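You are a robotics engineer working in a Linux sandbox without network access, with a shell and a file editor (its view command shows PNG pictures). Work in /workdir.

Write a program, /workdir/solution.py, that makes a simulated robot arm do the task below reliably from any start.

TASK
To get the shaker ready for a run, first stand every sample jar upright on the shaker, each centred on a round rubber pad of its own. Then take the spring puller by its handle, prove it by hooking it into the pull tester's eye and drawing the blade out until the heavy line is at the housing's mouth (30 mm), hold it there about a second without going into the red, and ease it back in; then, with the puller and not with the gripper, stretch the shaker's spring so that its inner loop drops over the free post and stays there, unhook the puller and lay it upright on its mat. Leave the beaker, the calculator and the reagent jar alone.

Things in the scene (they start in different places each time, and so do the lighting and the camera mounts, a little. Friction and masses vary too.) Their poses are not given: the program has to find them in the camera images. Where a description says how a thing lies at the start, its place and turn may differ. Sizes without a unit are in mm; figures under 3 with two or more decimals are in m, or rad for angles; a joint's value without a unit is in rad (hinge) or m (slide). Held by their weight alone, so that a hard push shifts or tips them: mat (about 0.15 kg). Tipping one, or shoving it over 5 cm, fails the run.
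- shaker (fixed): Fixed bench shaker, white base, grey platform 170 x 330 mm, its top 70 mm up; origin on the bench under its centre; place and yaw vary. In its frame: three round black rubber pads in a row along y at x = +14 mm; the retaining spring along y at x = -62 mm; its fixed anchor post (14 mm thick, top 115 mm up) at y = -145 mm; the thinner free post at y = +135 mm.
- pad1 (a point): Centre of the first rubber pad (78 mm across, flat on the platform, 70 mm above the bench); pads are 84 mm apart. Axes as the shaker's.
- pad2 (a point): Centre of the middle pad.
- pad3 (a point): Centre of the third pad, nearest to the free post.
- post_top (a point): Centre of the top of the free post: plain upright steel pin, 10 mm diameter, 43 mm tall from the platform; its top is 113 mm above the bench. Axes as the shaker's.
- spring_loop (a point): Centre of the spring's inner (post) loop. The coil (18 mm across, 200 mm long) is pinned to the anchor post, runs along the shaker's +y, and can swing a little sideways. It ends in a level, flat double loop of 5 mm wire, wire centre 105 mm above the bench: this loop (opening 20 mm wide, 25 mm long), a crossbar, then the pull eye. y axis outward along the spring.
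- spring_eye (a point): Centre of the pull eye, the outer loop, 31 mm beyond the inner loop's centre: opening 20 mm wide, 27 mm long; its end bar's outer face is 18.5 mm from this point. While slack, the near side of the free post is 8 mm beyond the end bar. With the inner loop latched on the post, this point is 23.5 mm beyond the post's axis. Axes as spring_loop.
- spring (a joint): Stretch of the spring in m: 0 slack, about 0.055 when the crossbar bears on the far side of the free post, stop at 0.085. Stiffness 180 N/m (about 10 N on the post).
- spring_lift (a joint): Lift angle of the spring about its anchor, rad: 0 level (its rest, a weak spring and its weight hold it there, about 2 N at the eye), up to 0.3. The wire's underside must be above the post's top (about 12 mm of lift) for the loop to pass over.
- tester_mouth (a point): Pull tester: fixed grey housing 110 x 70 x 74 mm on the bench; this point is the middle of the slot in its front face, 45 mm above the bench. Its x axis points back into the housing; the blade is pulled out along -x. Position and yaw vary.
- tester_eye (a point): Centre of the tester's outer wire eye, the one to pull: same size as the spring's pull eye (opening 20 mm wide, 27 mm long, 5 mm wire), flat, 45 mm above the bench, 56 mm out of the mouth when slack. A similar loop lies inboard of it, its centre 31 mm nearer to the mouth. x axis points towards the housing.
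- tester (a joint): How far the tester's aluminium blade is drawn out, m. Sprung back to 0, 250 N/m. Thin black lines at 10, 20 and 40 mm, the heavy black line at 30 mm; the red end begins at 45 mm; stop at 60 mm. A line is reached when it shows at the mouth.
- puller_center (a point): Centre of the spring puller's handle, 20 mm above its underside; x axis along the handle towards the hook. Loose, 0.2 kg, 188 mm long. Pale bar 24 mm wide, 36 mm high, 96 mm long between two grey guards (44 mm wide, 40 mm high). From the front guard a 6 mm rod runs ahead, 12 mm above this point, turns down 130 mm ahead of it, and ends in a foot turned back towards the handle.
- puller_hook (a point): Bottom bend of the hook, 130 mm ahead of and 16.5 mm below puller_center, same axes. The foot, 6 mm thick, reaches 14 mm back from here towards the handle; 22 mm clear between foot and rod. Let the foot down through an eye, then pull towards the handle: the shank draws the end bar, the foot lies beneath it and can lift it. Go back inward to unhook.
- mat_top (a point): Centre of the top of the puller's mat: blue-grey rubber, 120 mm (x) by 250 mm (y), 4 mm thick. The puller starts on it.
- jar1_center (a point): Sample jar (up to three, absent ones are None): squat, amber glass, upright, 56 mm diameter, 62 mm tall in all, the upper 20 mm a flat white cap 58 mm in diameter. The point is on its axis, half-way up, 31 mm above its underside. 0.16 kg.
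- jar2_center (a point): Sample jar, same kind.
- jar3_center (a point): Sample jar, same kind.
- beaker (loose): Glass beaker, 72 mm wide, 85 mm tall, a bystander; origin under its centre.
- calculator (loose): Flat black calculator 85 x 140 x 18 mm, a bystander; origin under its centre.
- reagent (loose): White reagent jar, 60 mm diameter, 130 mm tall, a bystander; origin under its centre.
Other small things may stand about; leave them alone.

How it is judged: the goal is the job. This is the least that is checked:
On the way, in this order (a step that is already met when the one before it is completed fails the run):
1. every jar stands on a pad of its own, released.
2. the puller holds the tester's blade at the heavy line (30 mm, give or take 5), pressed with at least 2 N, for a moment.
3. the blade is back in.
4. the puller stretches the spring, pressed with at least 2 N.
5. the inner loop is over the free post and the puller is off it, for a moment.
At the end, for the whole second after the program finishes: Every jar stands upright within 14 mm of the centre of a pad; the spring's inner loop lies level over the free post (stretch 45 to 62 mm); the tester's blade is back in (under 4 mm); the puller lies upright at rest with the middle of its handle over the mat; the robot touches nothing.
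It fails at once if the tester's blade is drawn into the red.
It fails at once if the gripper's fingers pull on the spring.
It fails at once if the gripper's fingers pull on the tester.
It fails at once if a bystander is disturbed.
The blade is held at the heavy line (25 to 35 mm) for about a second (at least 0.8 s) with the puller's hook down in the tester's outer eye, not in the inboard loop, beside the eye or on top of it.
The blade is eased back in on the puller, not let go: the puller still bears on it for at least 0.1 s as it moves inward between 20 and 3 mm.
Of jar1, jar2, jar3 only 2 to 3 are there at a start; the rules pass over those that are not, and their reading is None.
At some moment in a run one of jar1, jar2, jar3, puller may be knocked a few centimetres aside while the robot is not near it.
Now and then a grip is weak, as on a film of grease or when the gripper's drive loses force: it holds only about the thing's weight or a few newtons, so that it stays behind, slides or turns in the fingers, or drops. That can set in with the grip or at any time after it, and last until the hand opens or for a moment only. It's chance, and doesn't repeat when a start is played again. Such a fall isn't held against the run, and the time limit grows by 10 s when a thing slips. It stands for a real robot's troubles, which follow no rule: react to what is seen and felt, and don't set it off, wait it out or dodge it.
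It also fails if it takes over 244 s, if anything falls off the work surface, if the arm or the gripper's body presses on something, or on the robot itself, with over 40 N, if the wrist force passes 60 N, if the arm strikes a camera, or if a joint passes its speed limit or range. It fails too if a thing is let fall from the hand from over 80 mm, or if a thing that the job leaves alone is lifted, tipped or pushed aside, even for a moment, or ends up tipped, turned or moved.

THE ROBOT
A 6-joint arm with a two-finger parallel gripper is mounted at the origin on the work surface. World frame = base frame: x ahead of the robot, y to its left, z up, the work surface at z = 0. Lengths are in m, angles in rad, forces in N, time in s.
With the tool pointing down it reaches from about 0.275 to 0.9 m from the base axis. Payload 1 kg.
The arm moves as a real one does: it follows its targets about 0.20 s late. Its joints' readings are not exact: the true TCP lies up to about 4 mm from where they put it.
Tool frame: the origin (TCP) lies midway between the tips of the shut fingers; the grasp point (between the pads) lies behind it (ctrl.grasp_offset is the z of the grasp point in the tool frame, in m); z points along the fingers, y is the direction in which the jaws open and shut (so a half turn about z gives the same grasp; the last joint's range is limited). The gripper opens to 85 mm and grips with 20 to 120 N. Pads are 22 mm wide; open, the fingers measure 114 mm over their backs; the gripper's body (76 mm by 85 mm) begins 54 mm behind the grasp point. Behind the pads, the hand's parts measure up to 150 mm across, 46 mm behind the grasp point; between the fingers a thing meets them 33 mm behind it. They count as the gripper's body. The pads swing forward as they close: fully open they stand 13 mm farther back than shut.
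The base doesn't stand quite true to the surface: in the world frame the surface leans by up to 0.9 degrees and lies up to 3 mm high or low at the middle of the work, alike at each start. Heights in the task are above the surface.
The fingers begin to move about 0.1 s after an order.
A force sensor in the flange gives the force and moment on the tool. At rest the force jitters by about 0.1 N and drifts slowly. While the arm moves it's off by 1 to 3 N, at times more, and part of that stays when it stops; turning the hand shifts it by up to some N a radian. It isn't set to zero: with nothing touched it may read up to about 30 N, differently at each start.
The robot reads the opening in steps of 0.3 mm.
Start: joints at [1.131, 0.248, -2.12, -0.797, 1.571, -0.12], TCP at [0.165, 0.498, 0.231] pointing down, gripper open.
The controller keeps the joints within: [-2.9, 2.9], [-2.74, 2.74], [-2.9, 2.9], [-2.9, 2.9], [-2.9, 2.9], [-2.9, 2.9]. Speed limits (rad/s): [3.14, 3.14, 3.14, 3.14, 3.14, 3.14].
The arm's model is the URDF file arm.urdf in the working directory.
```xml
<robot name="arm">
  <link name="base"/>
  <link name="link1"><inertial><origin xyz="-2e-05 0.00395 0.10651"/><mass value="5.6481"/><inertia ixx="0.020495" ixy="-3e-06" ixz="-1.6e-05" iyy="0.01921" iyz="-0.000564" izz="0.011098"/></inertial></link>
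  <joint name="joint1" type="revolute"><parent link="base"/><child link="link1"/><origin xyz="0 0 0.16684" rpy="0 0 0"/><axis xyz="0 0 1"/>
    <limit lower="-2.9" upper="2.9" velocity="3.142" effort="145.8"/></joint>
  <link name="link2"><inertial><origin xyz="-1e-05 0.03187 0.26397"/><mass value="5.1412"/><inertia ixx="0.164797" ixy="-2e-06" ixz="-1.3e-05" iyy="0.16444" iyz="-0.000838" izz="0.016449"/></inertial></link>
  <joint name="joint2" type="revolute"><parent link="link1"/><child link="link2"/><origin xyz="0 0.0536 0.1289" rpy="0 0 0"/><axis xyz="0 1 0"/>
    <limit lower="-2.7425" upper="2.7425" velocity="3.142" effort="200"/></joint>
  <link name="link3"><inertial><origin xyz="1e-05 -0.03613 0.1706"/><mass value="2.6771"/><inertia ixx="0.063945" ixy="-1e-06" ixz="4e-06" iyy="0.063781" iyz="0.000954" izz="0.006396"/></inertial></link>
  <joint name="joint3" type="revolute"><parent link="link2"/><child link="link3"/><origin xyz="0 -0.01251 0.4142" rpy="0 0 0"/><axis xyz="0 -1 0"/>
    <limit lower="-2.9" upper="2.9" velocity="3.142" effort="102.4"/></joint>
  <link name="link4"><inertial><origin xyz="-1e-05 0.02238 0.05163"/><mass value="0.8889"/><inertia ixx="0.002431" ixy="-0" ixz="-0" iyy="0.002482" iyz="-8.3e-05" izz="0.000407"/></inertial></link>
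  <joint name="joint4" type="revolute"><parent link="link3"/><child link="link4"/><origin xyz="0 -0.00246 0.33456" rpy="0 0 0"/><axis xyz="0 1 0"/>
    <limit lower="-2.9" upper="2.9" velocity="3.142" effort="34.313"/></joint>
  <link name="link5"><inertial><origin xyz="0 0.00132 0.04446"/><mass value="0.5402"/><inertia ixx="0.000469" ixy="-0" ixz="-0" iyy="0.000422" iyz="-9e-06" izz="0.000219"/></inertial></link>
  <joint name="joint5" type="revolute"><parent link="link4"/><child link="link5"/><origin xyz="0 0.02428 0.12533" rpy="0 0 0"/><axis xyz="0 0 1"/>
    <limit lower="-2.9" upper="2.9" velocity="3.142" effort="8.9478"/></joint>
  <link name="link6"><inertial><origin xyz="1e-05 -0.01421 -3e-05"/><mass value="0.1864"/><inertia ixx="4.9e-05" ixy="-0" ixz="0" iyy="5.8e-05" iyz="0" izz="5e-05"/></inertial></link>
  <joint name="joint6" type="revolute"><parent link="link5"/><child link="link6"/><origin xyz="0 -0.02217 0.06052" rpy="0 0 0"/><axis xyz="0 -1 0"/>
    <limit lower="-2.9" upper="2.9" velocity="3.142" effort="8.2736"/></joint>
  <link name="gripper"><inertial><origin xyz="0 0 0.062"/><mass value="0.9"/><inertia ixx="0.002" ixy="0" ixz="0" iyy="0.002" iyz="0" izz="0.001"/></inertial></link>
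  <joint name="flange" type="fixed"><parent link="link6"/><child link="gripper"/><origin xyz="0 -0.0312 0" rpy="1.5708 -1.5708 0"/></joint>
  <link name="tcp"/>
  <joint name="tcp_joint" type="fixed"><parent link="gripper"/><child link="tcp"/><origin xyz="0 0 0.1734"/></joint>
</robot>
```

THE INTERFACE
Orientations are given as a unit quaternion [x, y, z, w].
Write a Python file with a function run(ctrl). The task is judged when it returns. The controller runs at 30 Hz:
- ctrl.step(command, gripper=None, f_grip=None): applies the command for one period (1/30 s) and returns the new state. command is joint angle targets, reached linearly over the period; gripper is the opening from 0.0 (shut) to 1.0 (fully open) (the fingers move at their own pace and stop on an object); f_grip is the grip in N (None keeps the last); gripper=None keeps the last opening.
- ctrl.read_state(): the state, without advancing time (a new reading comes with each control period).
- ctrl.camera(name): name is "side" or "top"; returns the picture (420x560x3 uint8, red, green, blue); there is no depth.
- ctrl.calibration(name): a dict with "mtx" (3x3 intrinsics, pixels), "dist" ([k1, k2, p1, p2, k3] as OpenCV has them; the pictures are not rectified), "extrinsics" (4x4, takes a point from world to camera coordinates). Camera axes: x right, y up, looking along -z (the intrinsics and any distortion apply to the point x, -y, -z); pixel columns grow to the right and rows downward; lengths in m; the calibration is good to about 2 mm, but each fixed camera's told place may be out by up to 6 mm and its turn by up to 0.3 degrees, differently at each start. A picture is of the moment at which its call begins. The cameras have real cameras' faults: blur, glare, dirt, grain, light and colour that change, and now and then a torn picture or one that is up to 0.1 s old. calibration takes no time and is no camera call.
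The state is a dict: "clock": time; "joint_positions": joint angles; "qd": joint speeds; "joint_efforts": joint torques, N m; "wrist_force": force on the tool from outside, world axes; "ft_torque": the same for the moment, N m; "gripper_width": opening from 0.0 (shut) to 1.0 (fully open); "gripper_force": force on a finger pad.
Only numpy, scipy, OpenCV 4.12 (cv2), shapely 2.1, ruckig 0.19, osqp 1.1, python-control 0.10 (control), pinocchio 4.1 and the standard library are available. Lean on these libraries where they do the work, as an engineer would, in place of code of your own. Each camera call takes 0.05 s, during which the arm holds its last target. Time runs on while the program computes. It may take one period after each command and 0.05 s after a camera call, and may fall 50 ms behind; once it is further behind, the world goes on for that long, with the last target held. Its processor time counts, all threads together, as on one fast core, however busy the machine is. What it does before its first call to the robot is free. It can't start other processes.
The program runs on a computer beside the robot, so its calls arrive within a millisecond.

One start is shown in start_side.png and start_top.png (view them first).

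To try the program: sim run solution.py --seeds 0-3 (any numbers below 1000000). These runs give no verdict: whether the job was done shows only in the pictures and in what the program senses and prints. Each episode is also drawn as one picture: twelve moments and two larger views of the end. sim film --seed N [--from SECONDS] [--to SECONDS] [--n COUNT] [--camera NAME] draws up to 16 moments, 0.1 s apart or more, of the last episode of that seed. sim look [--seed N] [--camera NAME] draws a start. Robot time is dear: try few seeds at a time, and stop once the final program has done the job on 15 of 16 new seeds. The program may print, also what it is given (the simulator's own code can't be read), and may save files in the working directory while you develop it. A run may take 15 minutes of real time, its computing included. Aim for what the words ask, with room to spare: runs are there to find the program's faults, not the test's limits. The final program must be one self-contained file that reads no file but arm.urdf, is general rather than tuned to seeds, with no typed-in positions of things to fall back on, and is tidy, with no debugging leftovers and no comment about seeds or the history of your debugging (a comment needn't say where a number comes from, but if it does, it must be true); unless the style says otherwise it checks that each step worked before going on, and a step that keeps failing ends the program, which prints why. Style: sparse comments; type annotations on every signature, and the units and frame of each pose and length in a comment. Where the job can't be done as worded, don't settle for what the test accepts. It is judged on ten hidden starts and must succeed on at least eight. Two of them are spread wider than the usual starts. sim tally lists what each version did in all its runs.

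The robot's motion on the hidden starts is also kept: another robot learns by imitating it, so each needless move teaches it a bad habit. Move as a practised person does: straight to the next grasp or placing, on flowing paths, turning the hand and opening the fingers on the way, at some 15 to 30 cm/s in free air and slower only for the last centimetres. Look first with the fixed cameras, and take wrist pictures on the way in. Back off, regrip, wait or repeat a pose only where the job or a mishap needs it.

```bash
cd /workdir; ls -la; sim --help; nproc; python3 -c "import sys; print(sys.version)"
```

View /workdir/start_side.png

View /workdir/start_top.png

```text
total 520
drwxr-xr-x  3 agent agent   4096 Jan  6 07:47 .
drwxr-xr-x 23 root  root    4096 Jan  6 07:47 ..
-rw-r--r--  1 agent agent   3038 Jan  1  1970 arm.urdf
drwxr-xr-x  2 agent agent   4096 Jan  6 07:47 pics
-rw-r--r--  1 agent agent 266008 Jan  1  1970 start_side.png
-rw-r--r--  1 agent agent 246662 Jan  1  1970 start_top.png
usage: sim [-h] {run,look,film,tally} ...

positional arguments:
  {run,look,film,tally}

options:
  -h, --help            show this help message and exit
4
3.13.15 (main, Aug  5 2026, 12:25:43) [GCC 15.3.0]
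```

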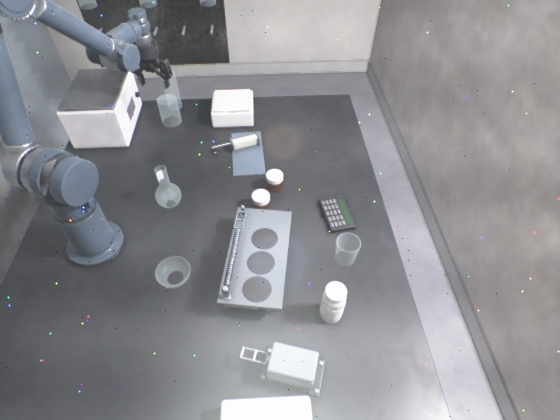

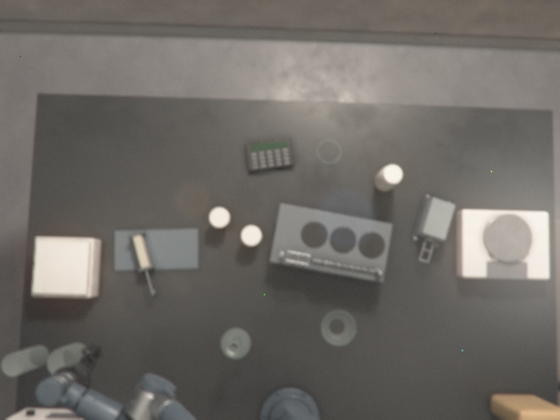

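```bash
cd /workdir; for c in run look film tally; do sim $c --help; done; ls pics; cat arm.urdf | head -5; sim tally; python3 -c "import matplotlib" ; pip list 2>/dev/null
```

```text
usage: sim run [-h] [--seeds SEEDS] [--film] program

positional arguments:
  program

options:
  -h, --help     show this help message and exit
  --seeds SEEDS
  --film
usage: sim look [-h] [--seed SEED] [--camera CAMERA]

options:
  -h, --help       show this help message and exit
  --seed SEED
  --camera CAMERA
usage: sim film [-h] [--seed SEED] [--from START] [--to STOP] [--n N]
                [--camera CAMERA]

options:
  -h, --help       show this help message and exit
  --seed SEED
  --from START
  --to STOP
  --n N
  --camera CAMERA
usage: sim tally [-h] [program]

positional arguments:
  program

options:
  -h, --help  show this help message and exit
<robot name="arm">
  <link name="base"/>
  <link name="link1"><inertial><origin xyz="-2e-05 0.00395 0.10651"/><mass value="5.6481"/><inertia ixx="0.020495" ixy="-3e-06" ixz="-1.6e-05" iyy="0.01921" iyz="-0.000564" izz="0.011098"/></inertial></link>
  <joint name="joint1" type="revolute"><parent link="base"/><child link="link1"/><origin xyz="0 0 0.16684" rpy="0 0 0"/><axis xyz="0 0 1"/>
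    <limit lower="-2.9" upper="2.9" velocity="3.142" effort="145.8"/></joint>
no runs yet
```

```bash
cd /workdir; mkdir -p dev data; cat > dev/cap.py <<'E'
import numpy as np, time, pickle, os
def run(ctrl):
    s=ctrl.read_state()
    print(s, ctrl.grasp_offset, [a for a in dir(ctrl) if not a.startswith('_')])
    d={'cal':{n:ctrl.calibration(n) for n in('side','top')},'side':[],'top':[]}
    for i in range(6):
        for n in('side','top'):
            d[n].append(ctrl.camera(n))
    print(d['cal'], ctrl.read_state()['clock'])
    pickle.dump(d,open('/workdir/data/cap_%d.pkl'%(time.time()*1000),'wb'))
E
time sim run dev/cap.py --seeds 0; ls data pics; python3 -c "import matplotlib; print(matplotlib.__version__)" 2>&1
```

```text
seed 0: ran (1.9 s)
  peaks (forces smoothed over 0.04 s; joint_speed as a share of its limit): {'wrist_N': 0.03, 'joint_speed': 0.0}
  printed:
    {'clock': 0.0, 'joint_positions': array([ 1.13079304,  0.24763578, -2.12013784, -0.79067875,  1.57072937,
           -0.12011302]), 'qd': array([-2.37872677e-04, -3.30536746e-04,  3.37308859e-04, -1.04722098e-03,
           -9.82619651e-04,  8.92737461e-05]), 'joint_efforts': array([ 2.43359583e-01, -2.80179441e+01,  1.55851666e+01, -3.50316851e+00,
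            9.43115885e-03,  1.67311767e-03]), 'wrist_force': array([  6.35236519,  11.69531576, -19.55686926]), 'ft_torque': array([ 0.29298405, -0.37374185, -0.12771018]), 'gripper_force': 0.0, 'gripper_width': 0.9983606557377049} -0.0187 ['MotionError', 'calibration', 'camera', 'grasp_offset', 'read_state', 'step']
    {'side': {'mtx': array([[379.84625,   0.     , 276.07   ],
           [  0.     , 379.37375, 211.2325 ],
           [  0.     ,   0.     ,   1.     ]]), 'dist': array([-0.05518,  0.06231, -0.00017,  0.00153, -0.02112]), 'extrinsics': array([[ 0.99870119, -0.04757277,  0.01824173, -0.58090729],
           [ 0.02393928,  0.75418797,  0.65622208, -0.09524379],
           [-0.044976  , -0.65493308,  0.75434728, -1.16256072],
           [ 0.        ,  0.        ,  0.        ,  1.        ]])}, 'top': {'mtx': array([[532.7       ,   0.        , 286.03333333],
           [  0.        , 532.7       , 223.96666667],
           [  0.        ,   0.        ,   1.        ]]), 'dist': array([-0.0193,  0.    ,  0.    ,  0.    ,  0.    ]), 'extrinsics': array([[-0.00731251, -0.99996074, -0.00500425,  0.03030663],
           [ 0.99217021, -0.00787931,  0.12464425, -0.58743625],
           [-0.12467879, -0.0040536 ,  0.99218888, -1.52979954],
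           [ 0.        ,  0.        ,  0.        ,  1.        ]])}} 0.6
1 run
data:
cap_1799221761808.pkl

pics:
3.11.2

real	0m6.212s
user	0m0.028s
sys	0m0.004s
```

```bash
cd /workdir; sed -i '/print/d' dev/cap.py; time sim run dev/cap.py --seeds 1-23 | grep -c ran; ls data pics . ; cd data; i=0; for f in $(ls cap_*.pkl); do mv $f s$i.pkl; i=$((i+1)); done; ls -l --time-style=full-iso | head -30
```

```text
23
.:
arm.urdf
data
dev
pics
start_side.png
start_top.png

data:
cap_1799221761808.pkl
cap_1799221779005.pkl
cap_1799221779012.pkl
cap_1799221779436.pkl
cap_1799221779462.pkl
cap_1799221786673.pkl
cap_1799221786819.pkl
cap_1799221787442.pkl
cap_1799221788169.pkl
cap_1799221794527.pkl
cap_1799221795001.pkl
cap_1799221796132.pkl
cap_1799221796613.pkl
cap_1799221802560.pkl
cap_1799221803562.pkl
cap_1799221804191.pkl
cap_1799221804937.pkl
cap_1799221811209.pkl
cap_1799221812442.pkl
cap_1799221813117.pkl
cap_1799221813224.pkl
cap_1799221819320.pkl
cap_1799221819676.pkl
cap_1799221820307.pkl

pics:
total 198528
-rw-r--r-- 1 agent agent 8468677 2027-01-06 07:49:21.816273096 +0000 s0.pkl
-rw-r--r-- 1 agent agent 8468677 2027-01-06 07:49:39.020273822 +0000 s1.pkl
-rw-r--r-- 1 agent agent 8468677 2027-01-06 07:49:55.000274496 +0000 s10.pkl
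-rw-r--r-- 1 agent agent 8468677 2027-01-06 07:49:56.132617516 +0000 s11.pkl
-rw-r--r-- 1 agent agent 8468677 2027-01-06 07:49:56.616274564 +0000 s12.pkl
-rw-r--r-- 1 agent agent 8468677 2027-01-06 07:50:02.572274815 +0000 s13.pkl
-rw-r--r-- 1 agent agent 8468677 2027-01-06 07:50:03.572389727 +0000 s14.pkl
-rw-r--r-- 1 agent agent 8468677 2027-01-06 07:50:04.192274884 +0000 s15.pkl
-rw-r--r-- 1 agent agent 8468677 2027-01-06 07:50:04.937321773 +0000 s16.pkl
-rw-r--r-- 1 agent agent 8468677 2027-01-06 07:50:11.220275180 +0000 s17.pkl
-rw-r--r-- 1 agent agent 8468677 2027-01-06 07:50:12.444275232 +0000 s18.pkl
-rw-r--r-- 1 agent agent 8468677 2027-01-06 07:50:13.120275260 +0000 s19.pkl
-rw-r--r-- 1 agent agent 8468677 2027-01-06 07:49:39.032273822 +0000 s2.pkl
-rw-r--r-- 1 agent agent 8468677 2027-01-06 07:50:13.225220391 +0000 s20.pkl
-rw-r--r-- 1 agent agent 8468677 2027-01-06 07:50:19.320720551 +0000 s21.pkl
-rw-r--r-- 1 agent agent 8468677 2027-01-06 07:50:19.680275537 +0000 s22.pkl
-rw-r--r-- 1 agent agent 8468677 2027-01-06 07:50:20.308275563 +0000 s23.pkl
-rw-r--r-- 1 agent agent 8468677 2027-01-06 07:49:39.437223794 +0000 s3.pkl
-rw-r--r-- 1 agent agent 8468677 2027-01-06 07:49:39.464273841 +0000 s4.pkl
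-rw-r--r-- 1 agent agent 8468677 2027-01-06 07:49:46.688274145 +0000 s5.pkl
-rw-r--r-- 1 agent agent 8468677 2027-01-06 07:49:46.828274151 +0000 s6.pkl
-rw-r--r-- 1 agent agent 8468677 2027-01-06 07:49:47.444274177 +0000 s7.pkl
-rw-r--r-- 1 agent agent 8468677 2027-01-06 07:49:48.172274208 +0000 s8.pkl
-rw-r--r-- 1 agent agent 8468677 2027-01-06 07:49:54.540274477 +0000 s9.pkl

real	0m49.021s
user	0m0.030s
sys	0m0.000s
```

```bash
cd /workdir; cat > dev/m.py <<'E'
import pickle,numpy as np,cv2
for cam in('top','side'):
  for k in range(2):
    ims=[]
    for i in range(12*k,12*k+12):
        d=pickle.load(open(f'data/s{i}.pkl','rb'))
        im=np.median(np.array(d[cam]),0).astype(np.uint8)[...,::-1].copy()
        cv2.putText(im,str(i),(5,20),0,.7,(0,255,255),2)
        ims.append(im)
    cv2.imwrite(f'pics/m_{cam}{k}.png',np.vstack([np.hstack(ims[j*3:j*3+3]) for j in range(4)]))
for i in range(4):
    d=pickle.load(open(f'data/s{i}.pkl','rb'))
    for c in('top','side'):
        E=d['cal'][c]['extrinsics'];print(c,-E[:3,:3].T@E[:3,3],d['cal'][c]['mtx'][0],d['cal'][c]['dist'])
E
python3 dev/m.py
```

View /workdir/pics/m_top0.png

View /workdir/pics/m_side0.png

View /workdir/pics/m_top1.png

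```text
top [0.39232481 0.01947565 1.5912223 ] [532.7          0.         286.03333333] [-0.0193  0.      0.      0.      0.    ]
side [ 0.53014554 -0.71720312  0.95007235] [379.84625   0.      276.07   ] [-0.05518  0.06231 -0.00017  0.00153 -0.02112]
top [0.37554548 0.01680072 1.61543015] [532.7          0.         286.03333333] [-0.0193  0.      0.      0.      0.    ]
side [ 0.54495248 -0.73018981  0.97915997] [379.84625   0.      276.07   ] [-0.05518  0.06231 -0.00017  0.00153 -0.02112]
top [0.39890752 0.03004268 1.61865634] [532.7          0.         286.03333333] [-0.0193  0.      0.      0.      0.    ]
side [ 0.50968348 -0.6933525   0.95063266] [379.84625   0.      276.07   ] [-0.05518  0.06231 -0.00017  0.00153 -0.02112]
top [0.38589064 0.04684657 1.61766952] [532.7          0.         286.03333333] [-0.0193  0.      0.      0.      0.    ]
side [ 0.52549558 -0.69915808  0.98629557] [379.84625   0.      276.07   ] [-0.05518  0.06231 -0.00017  0.00153 -0.02112]
```

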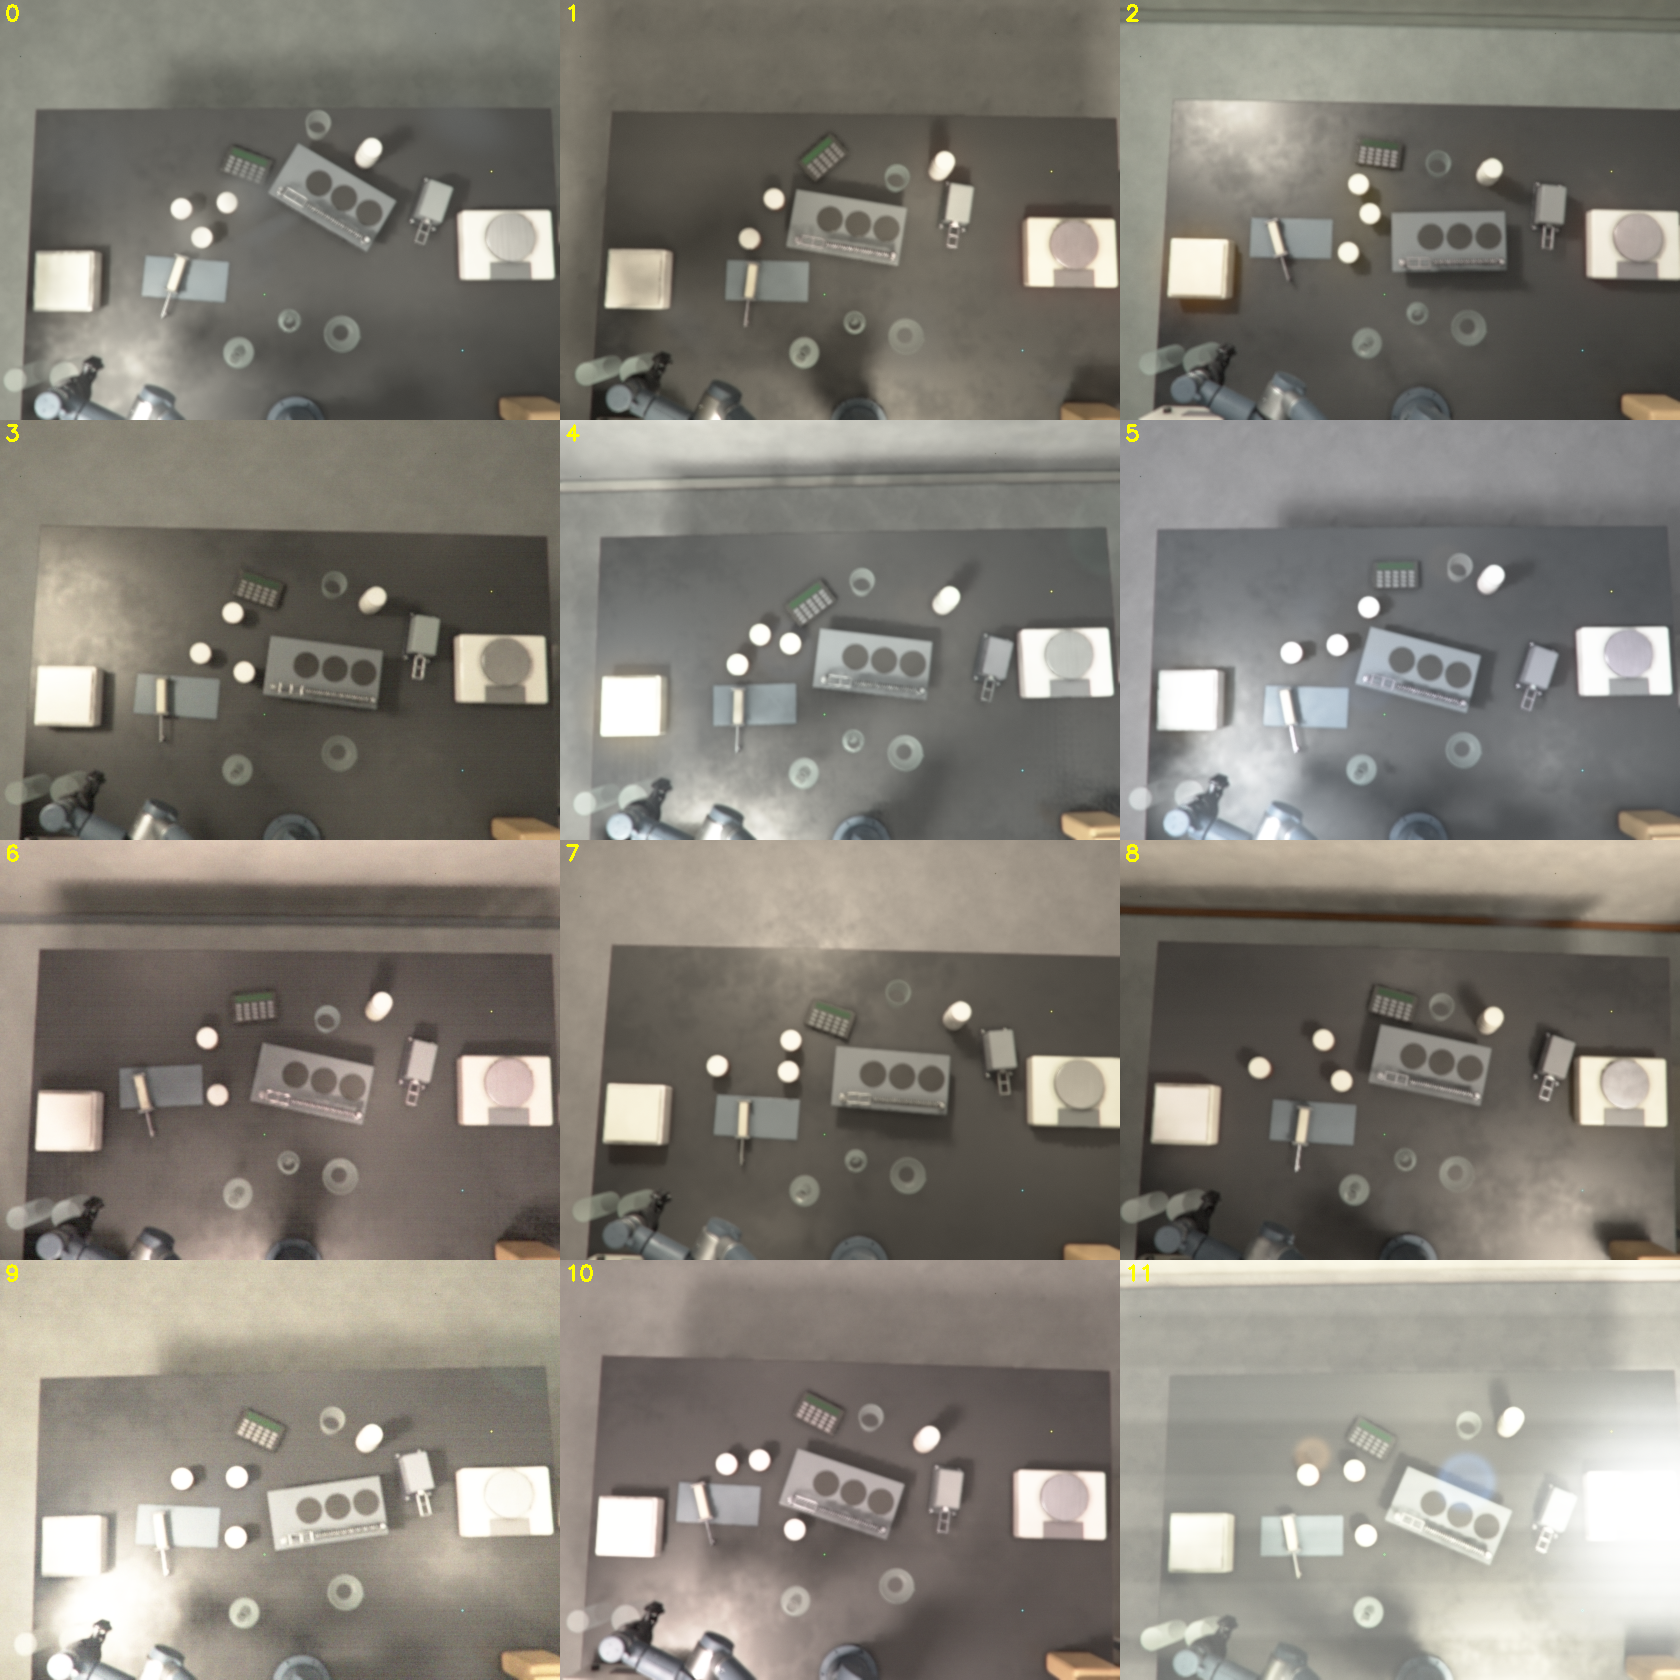

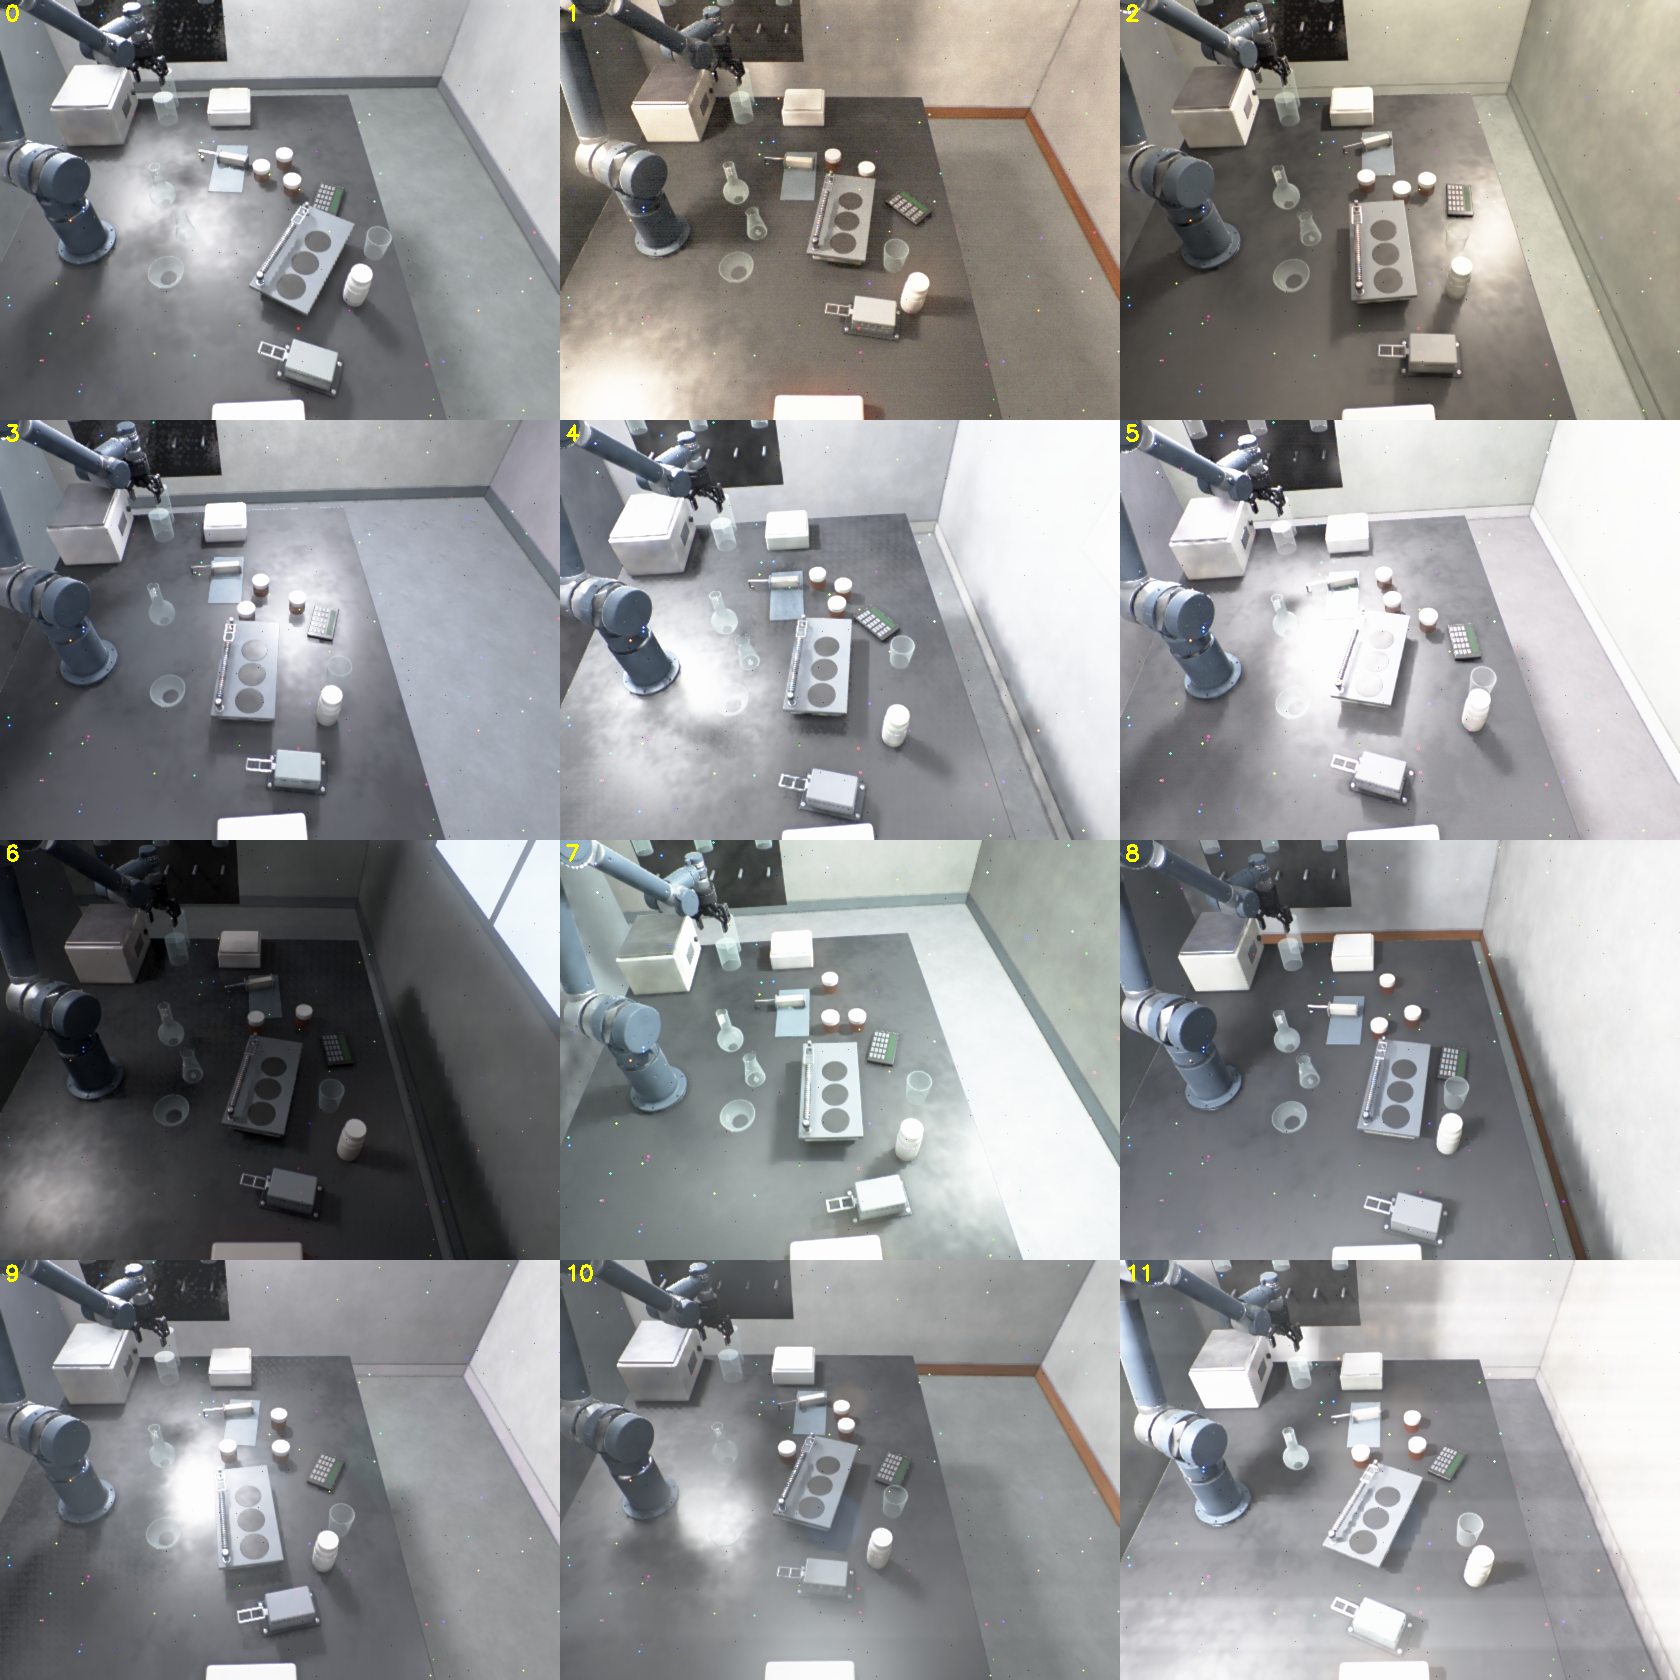

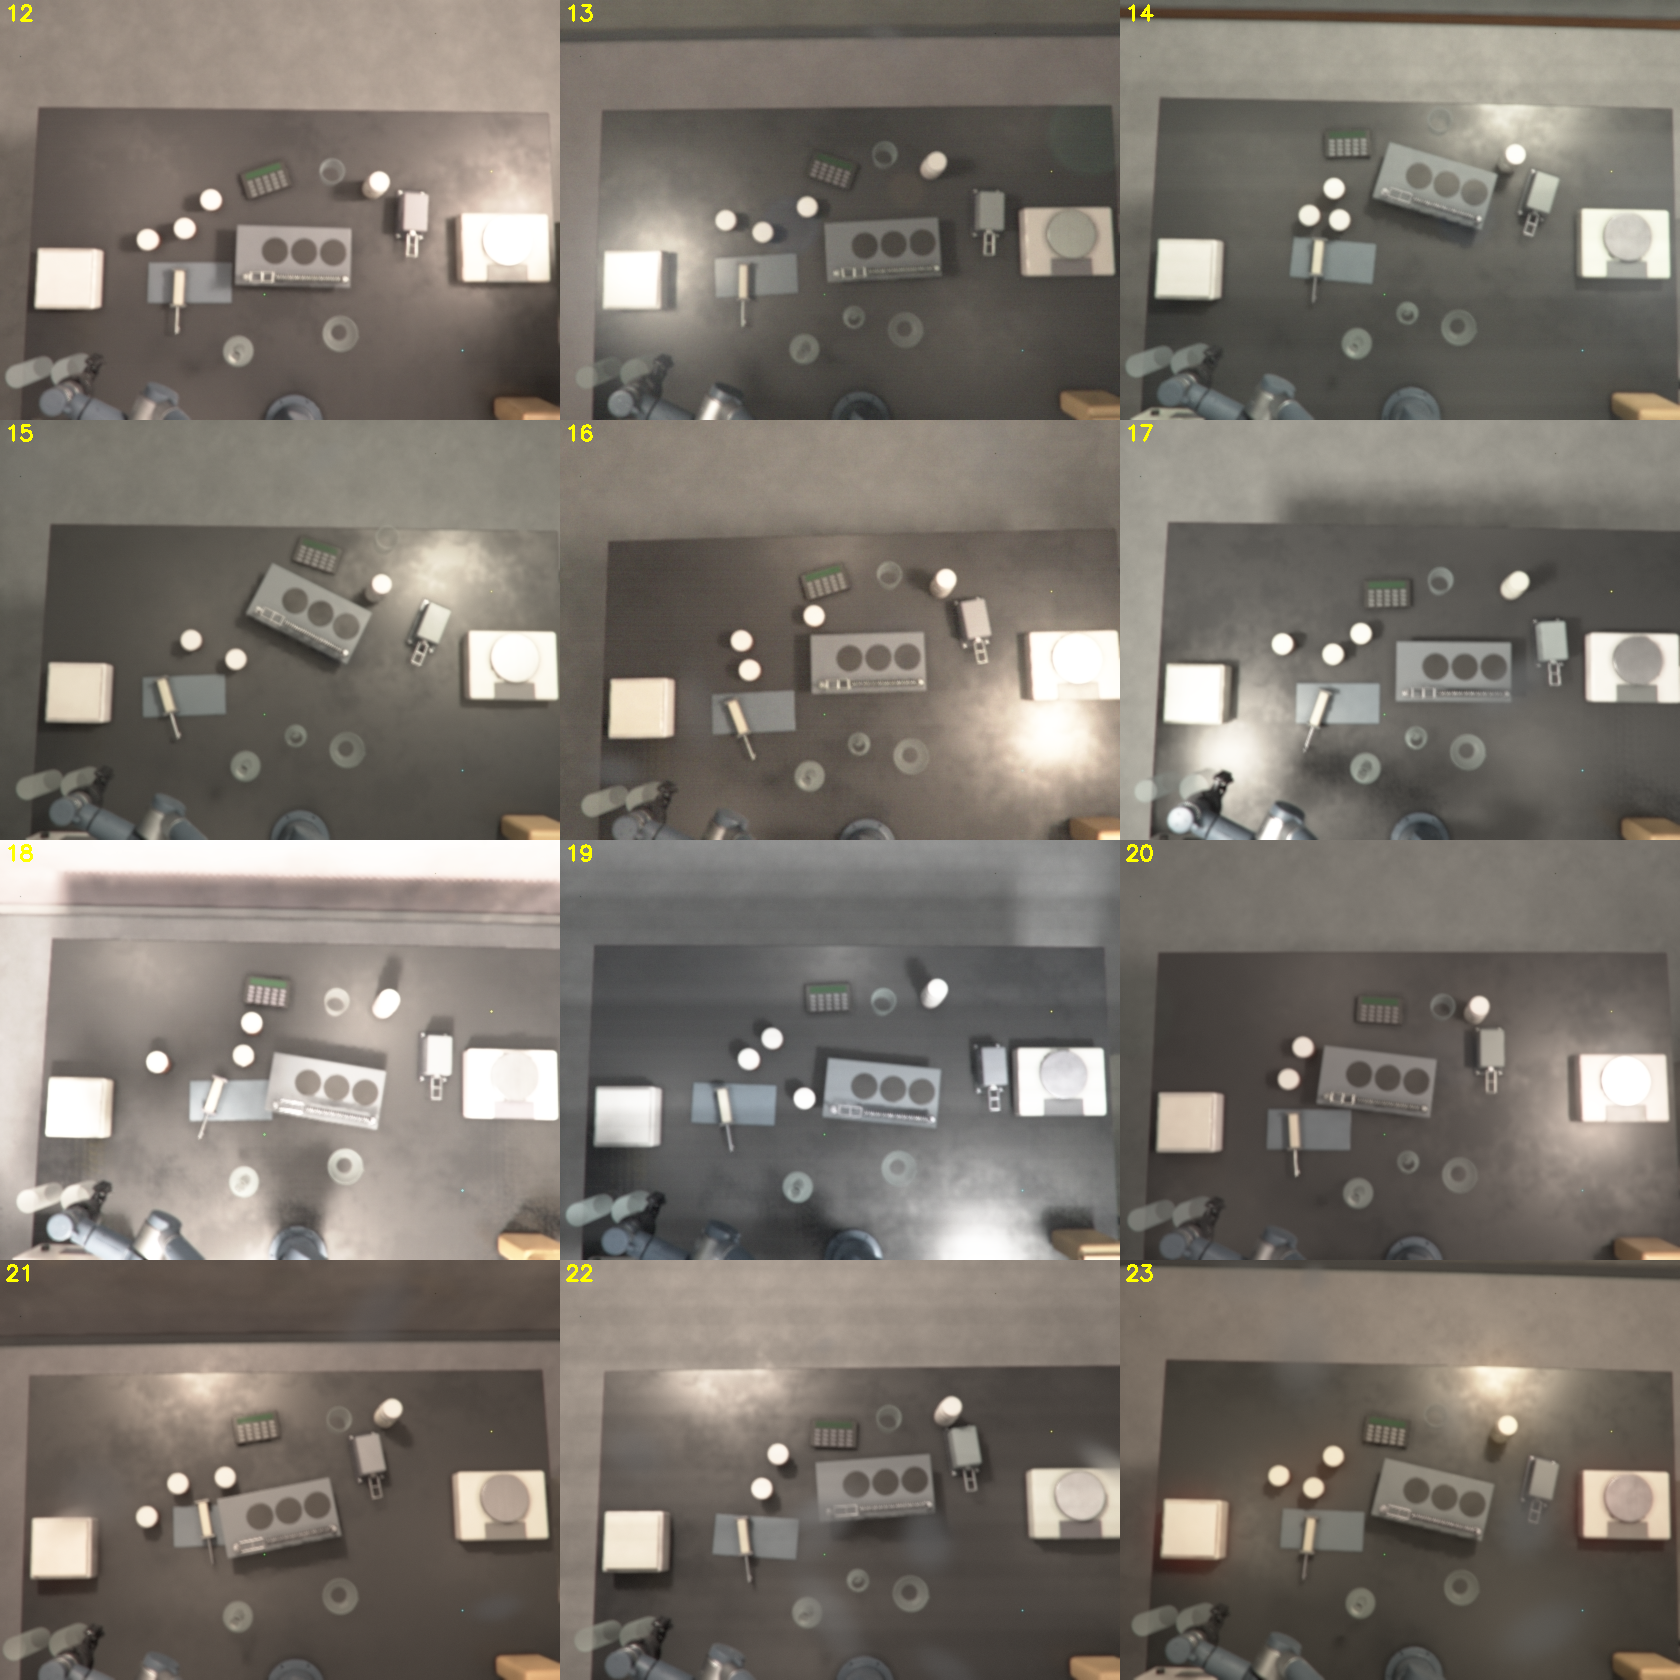

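```bash
cd /workdir; cat > dev/z.py <<'E'
import pickle,numpy as np,cv2
def ld(i,cam):
    d=pickle.load(open(f'data/s{i}.pkl','rb'))
    return np.median(np.array(d[cam]),0).astype(np.uint8)[...,::-1].copy()
def cr(im,x,y,w,h,s): return cv2.resize(im[y:y+h,x:x+w],None,fx=s,fy=s,interpolation=cv2.INTER_CUBIC)
a=np.hstack([cr(ld(3,'side'),180,120,160,260,4),cr(ld(7,'side'),190,120,160,260,4),cr(ld(8,'side'),180,150,160,260,4)])
b=cr(ld(3,'top'),130,170,320,160,6)
cv2.imwrite('pics/z.png',np.vstack([a,b]))
E
python3 dev/z.py; sim look --seed 3; sim look --seed 3 --camera foo; ls pics
```

View /workdir/pics/z.png

```text
picture: /workdir/pics/look_1.png
look_1.png
m_side0.png
m_side1.png
m_top0.png
m_top1.png
z.png
refused: cameras: side, top
```

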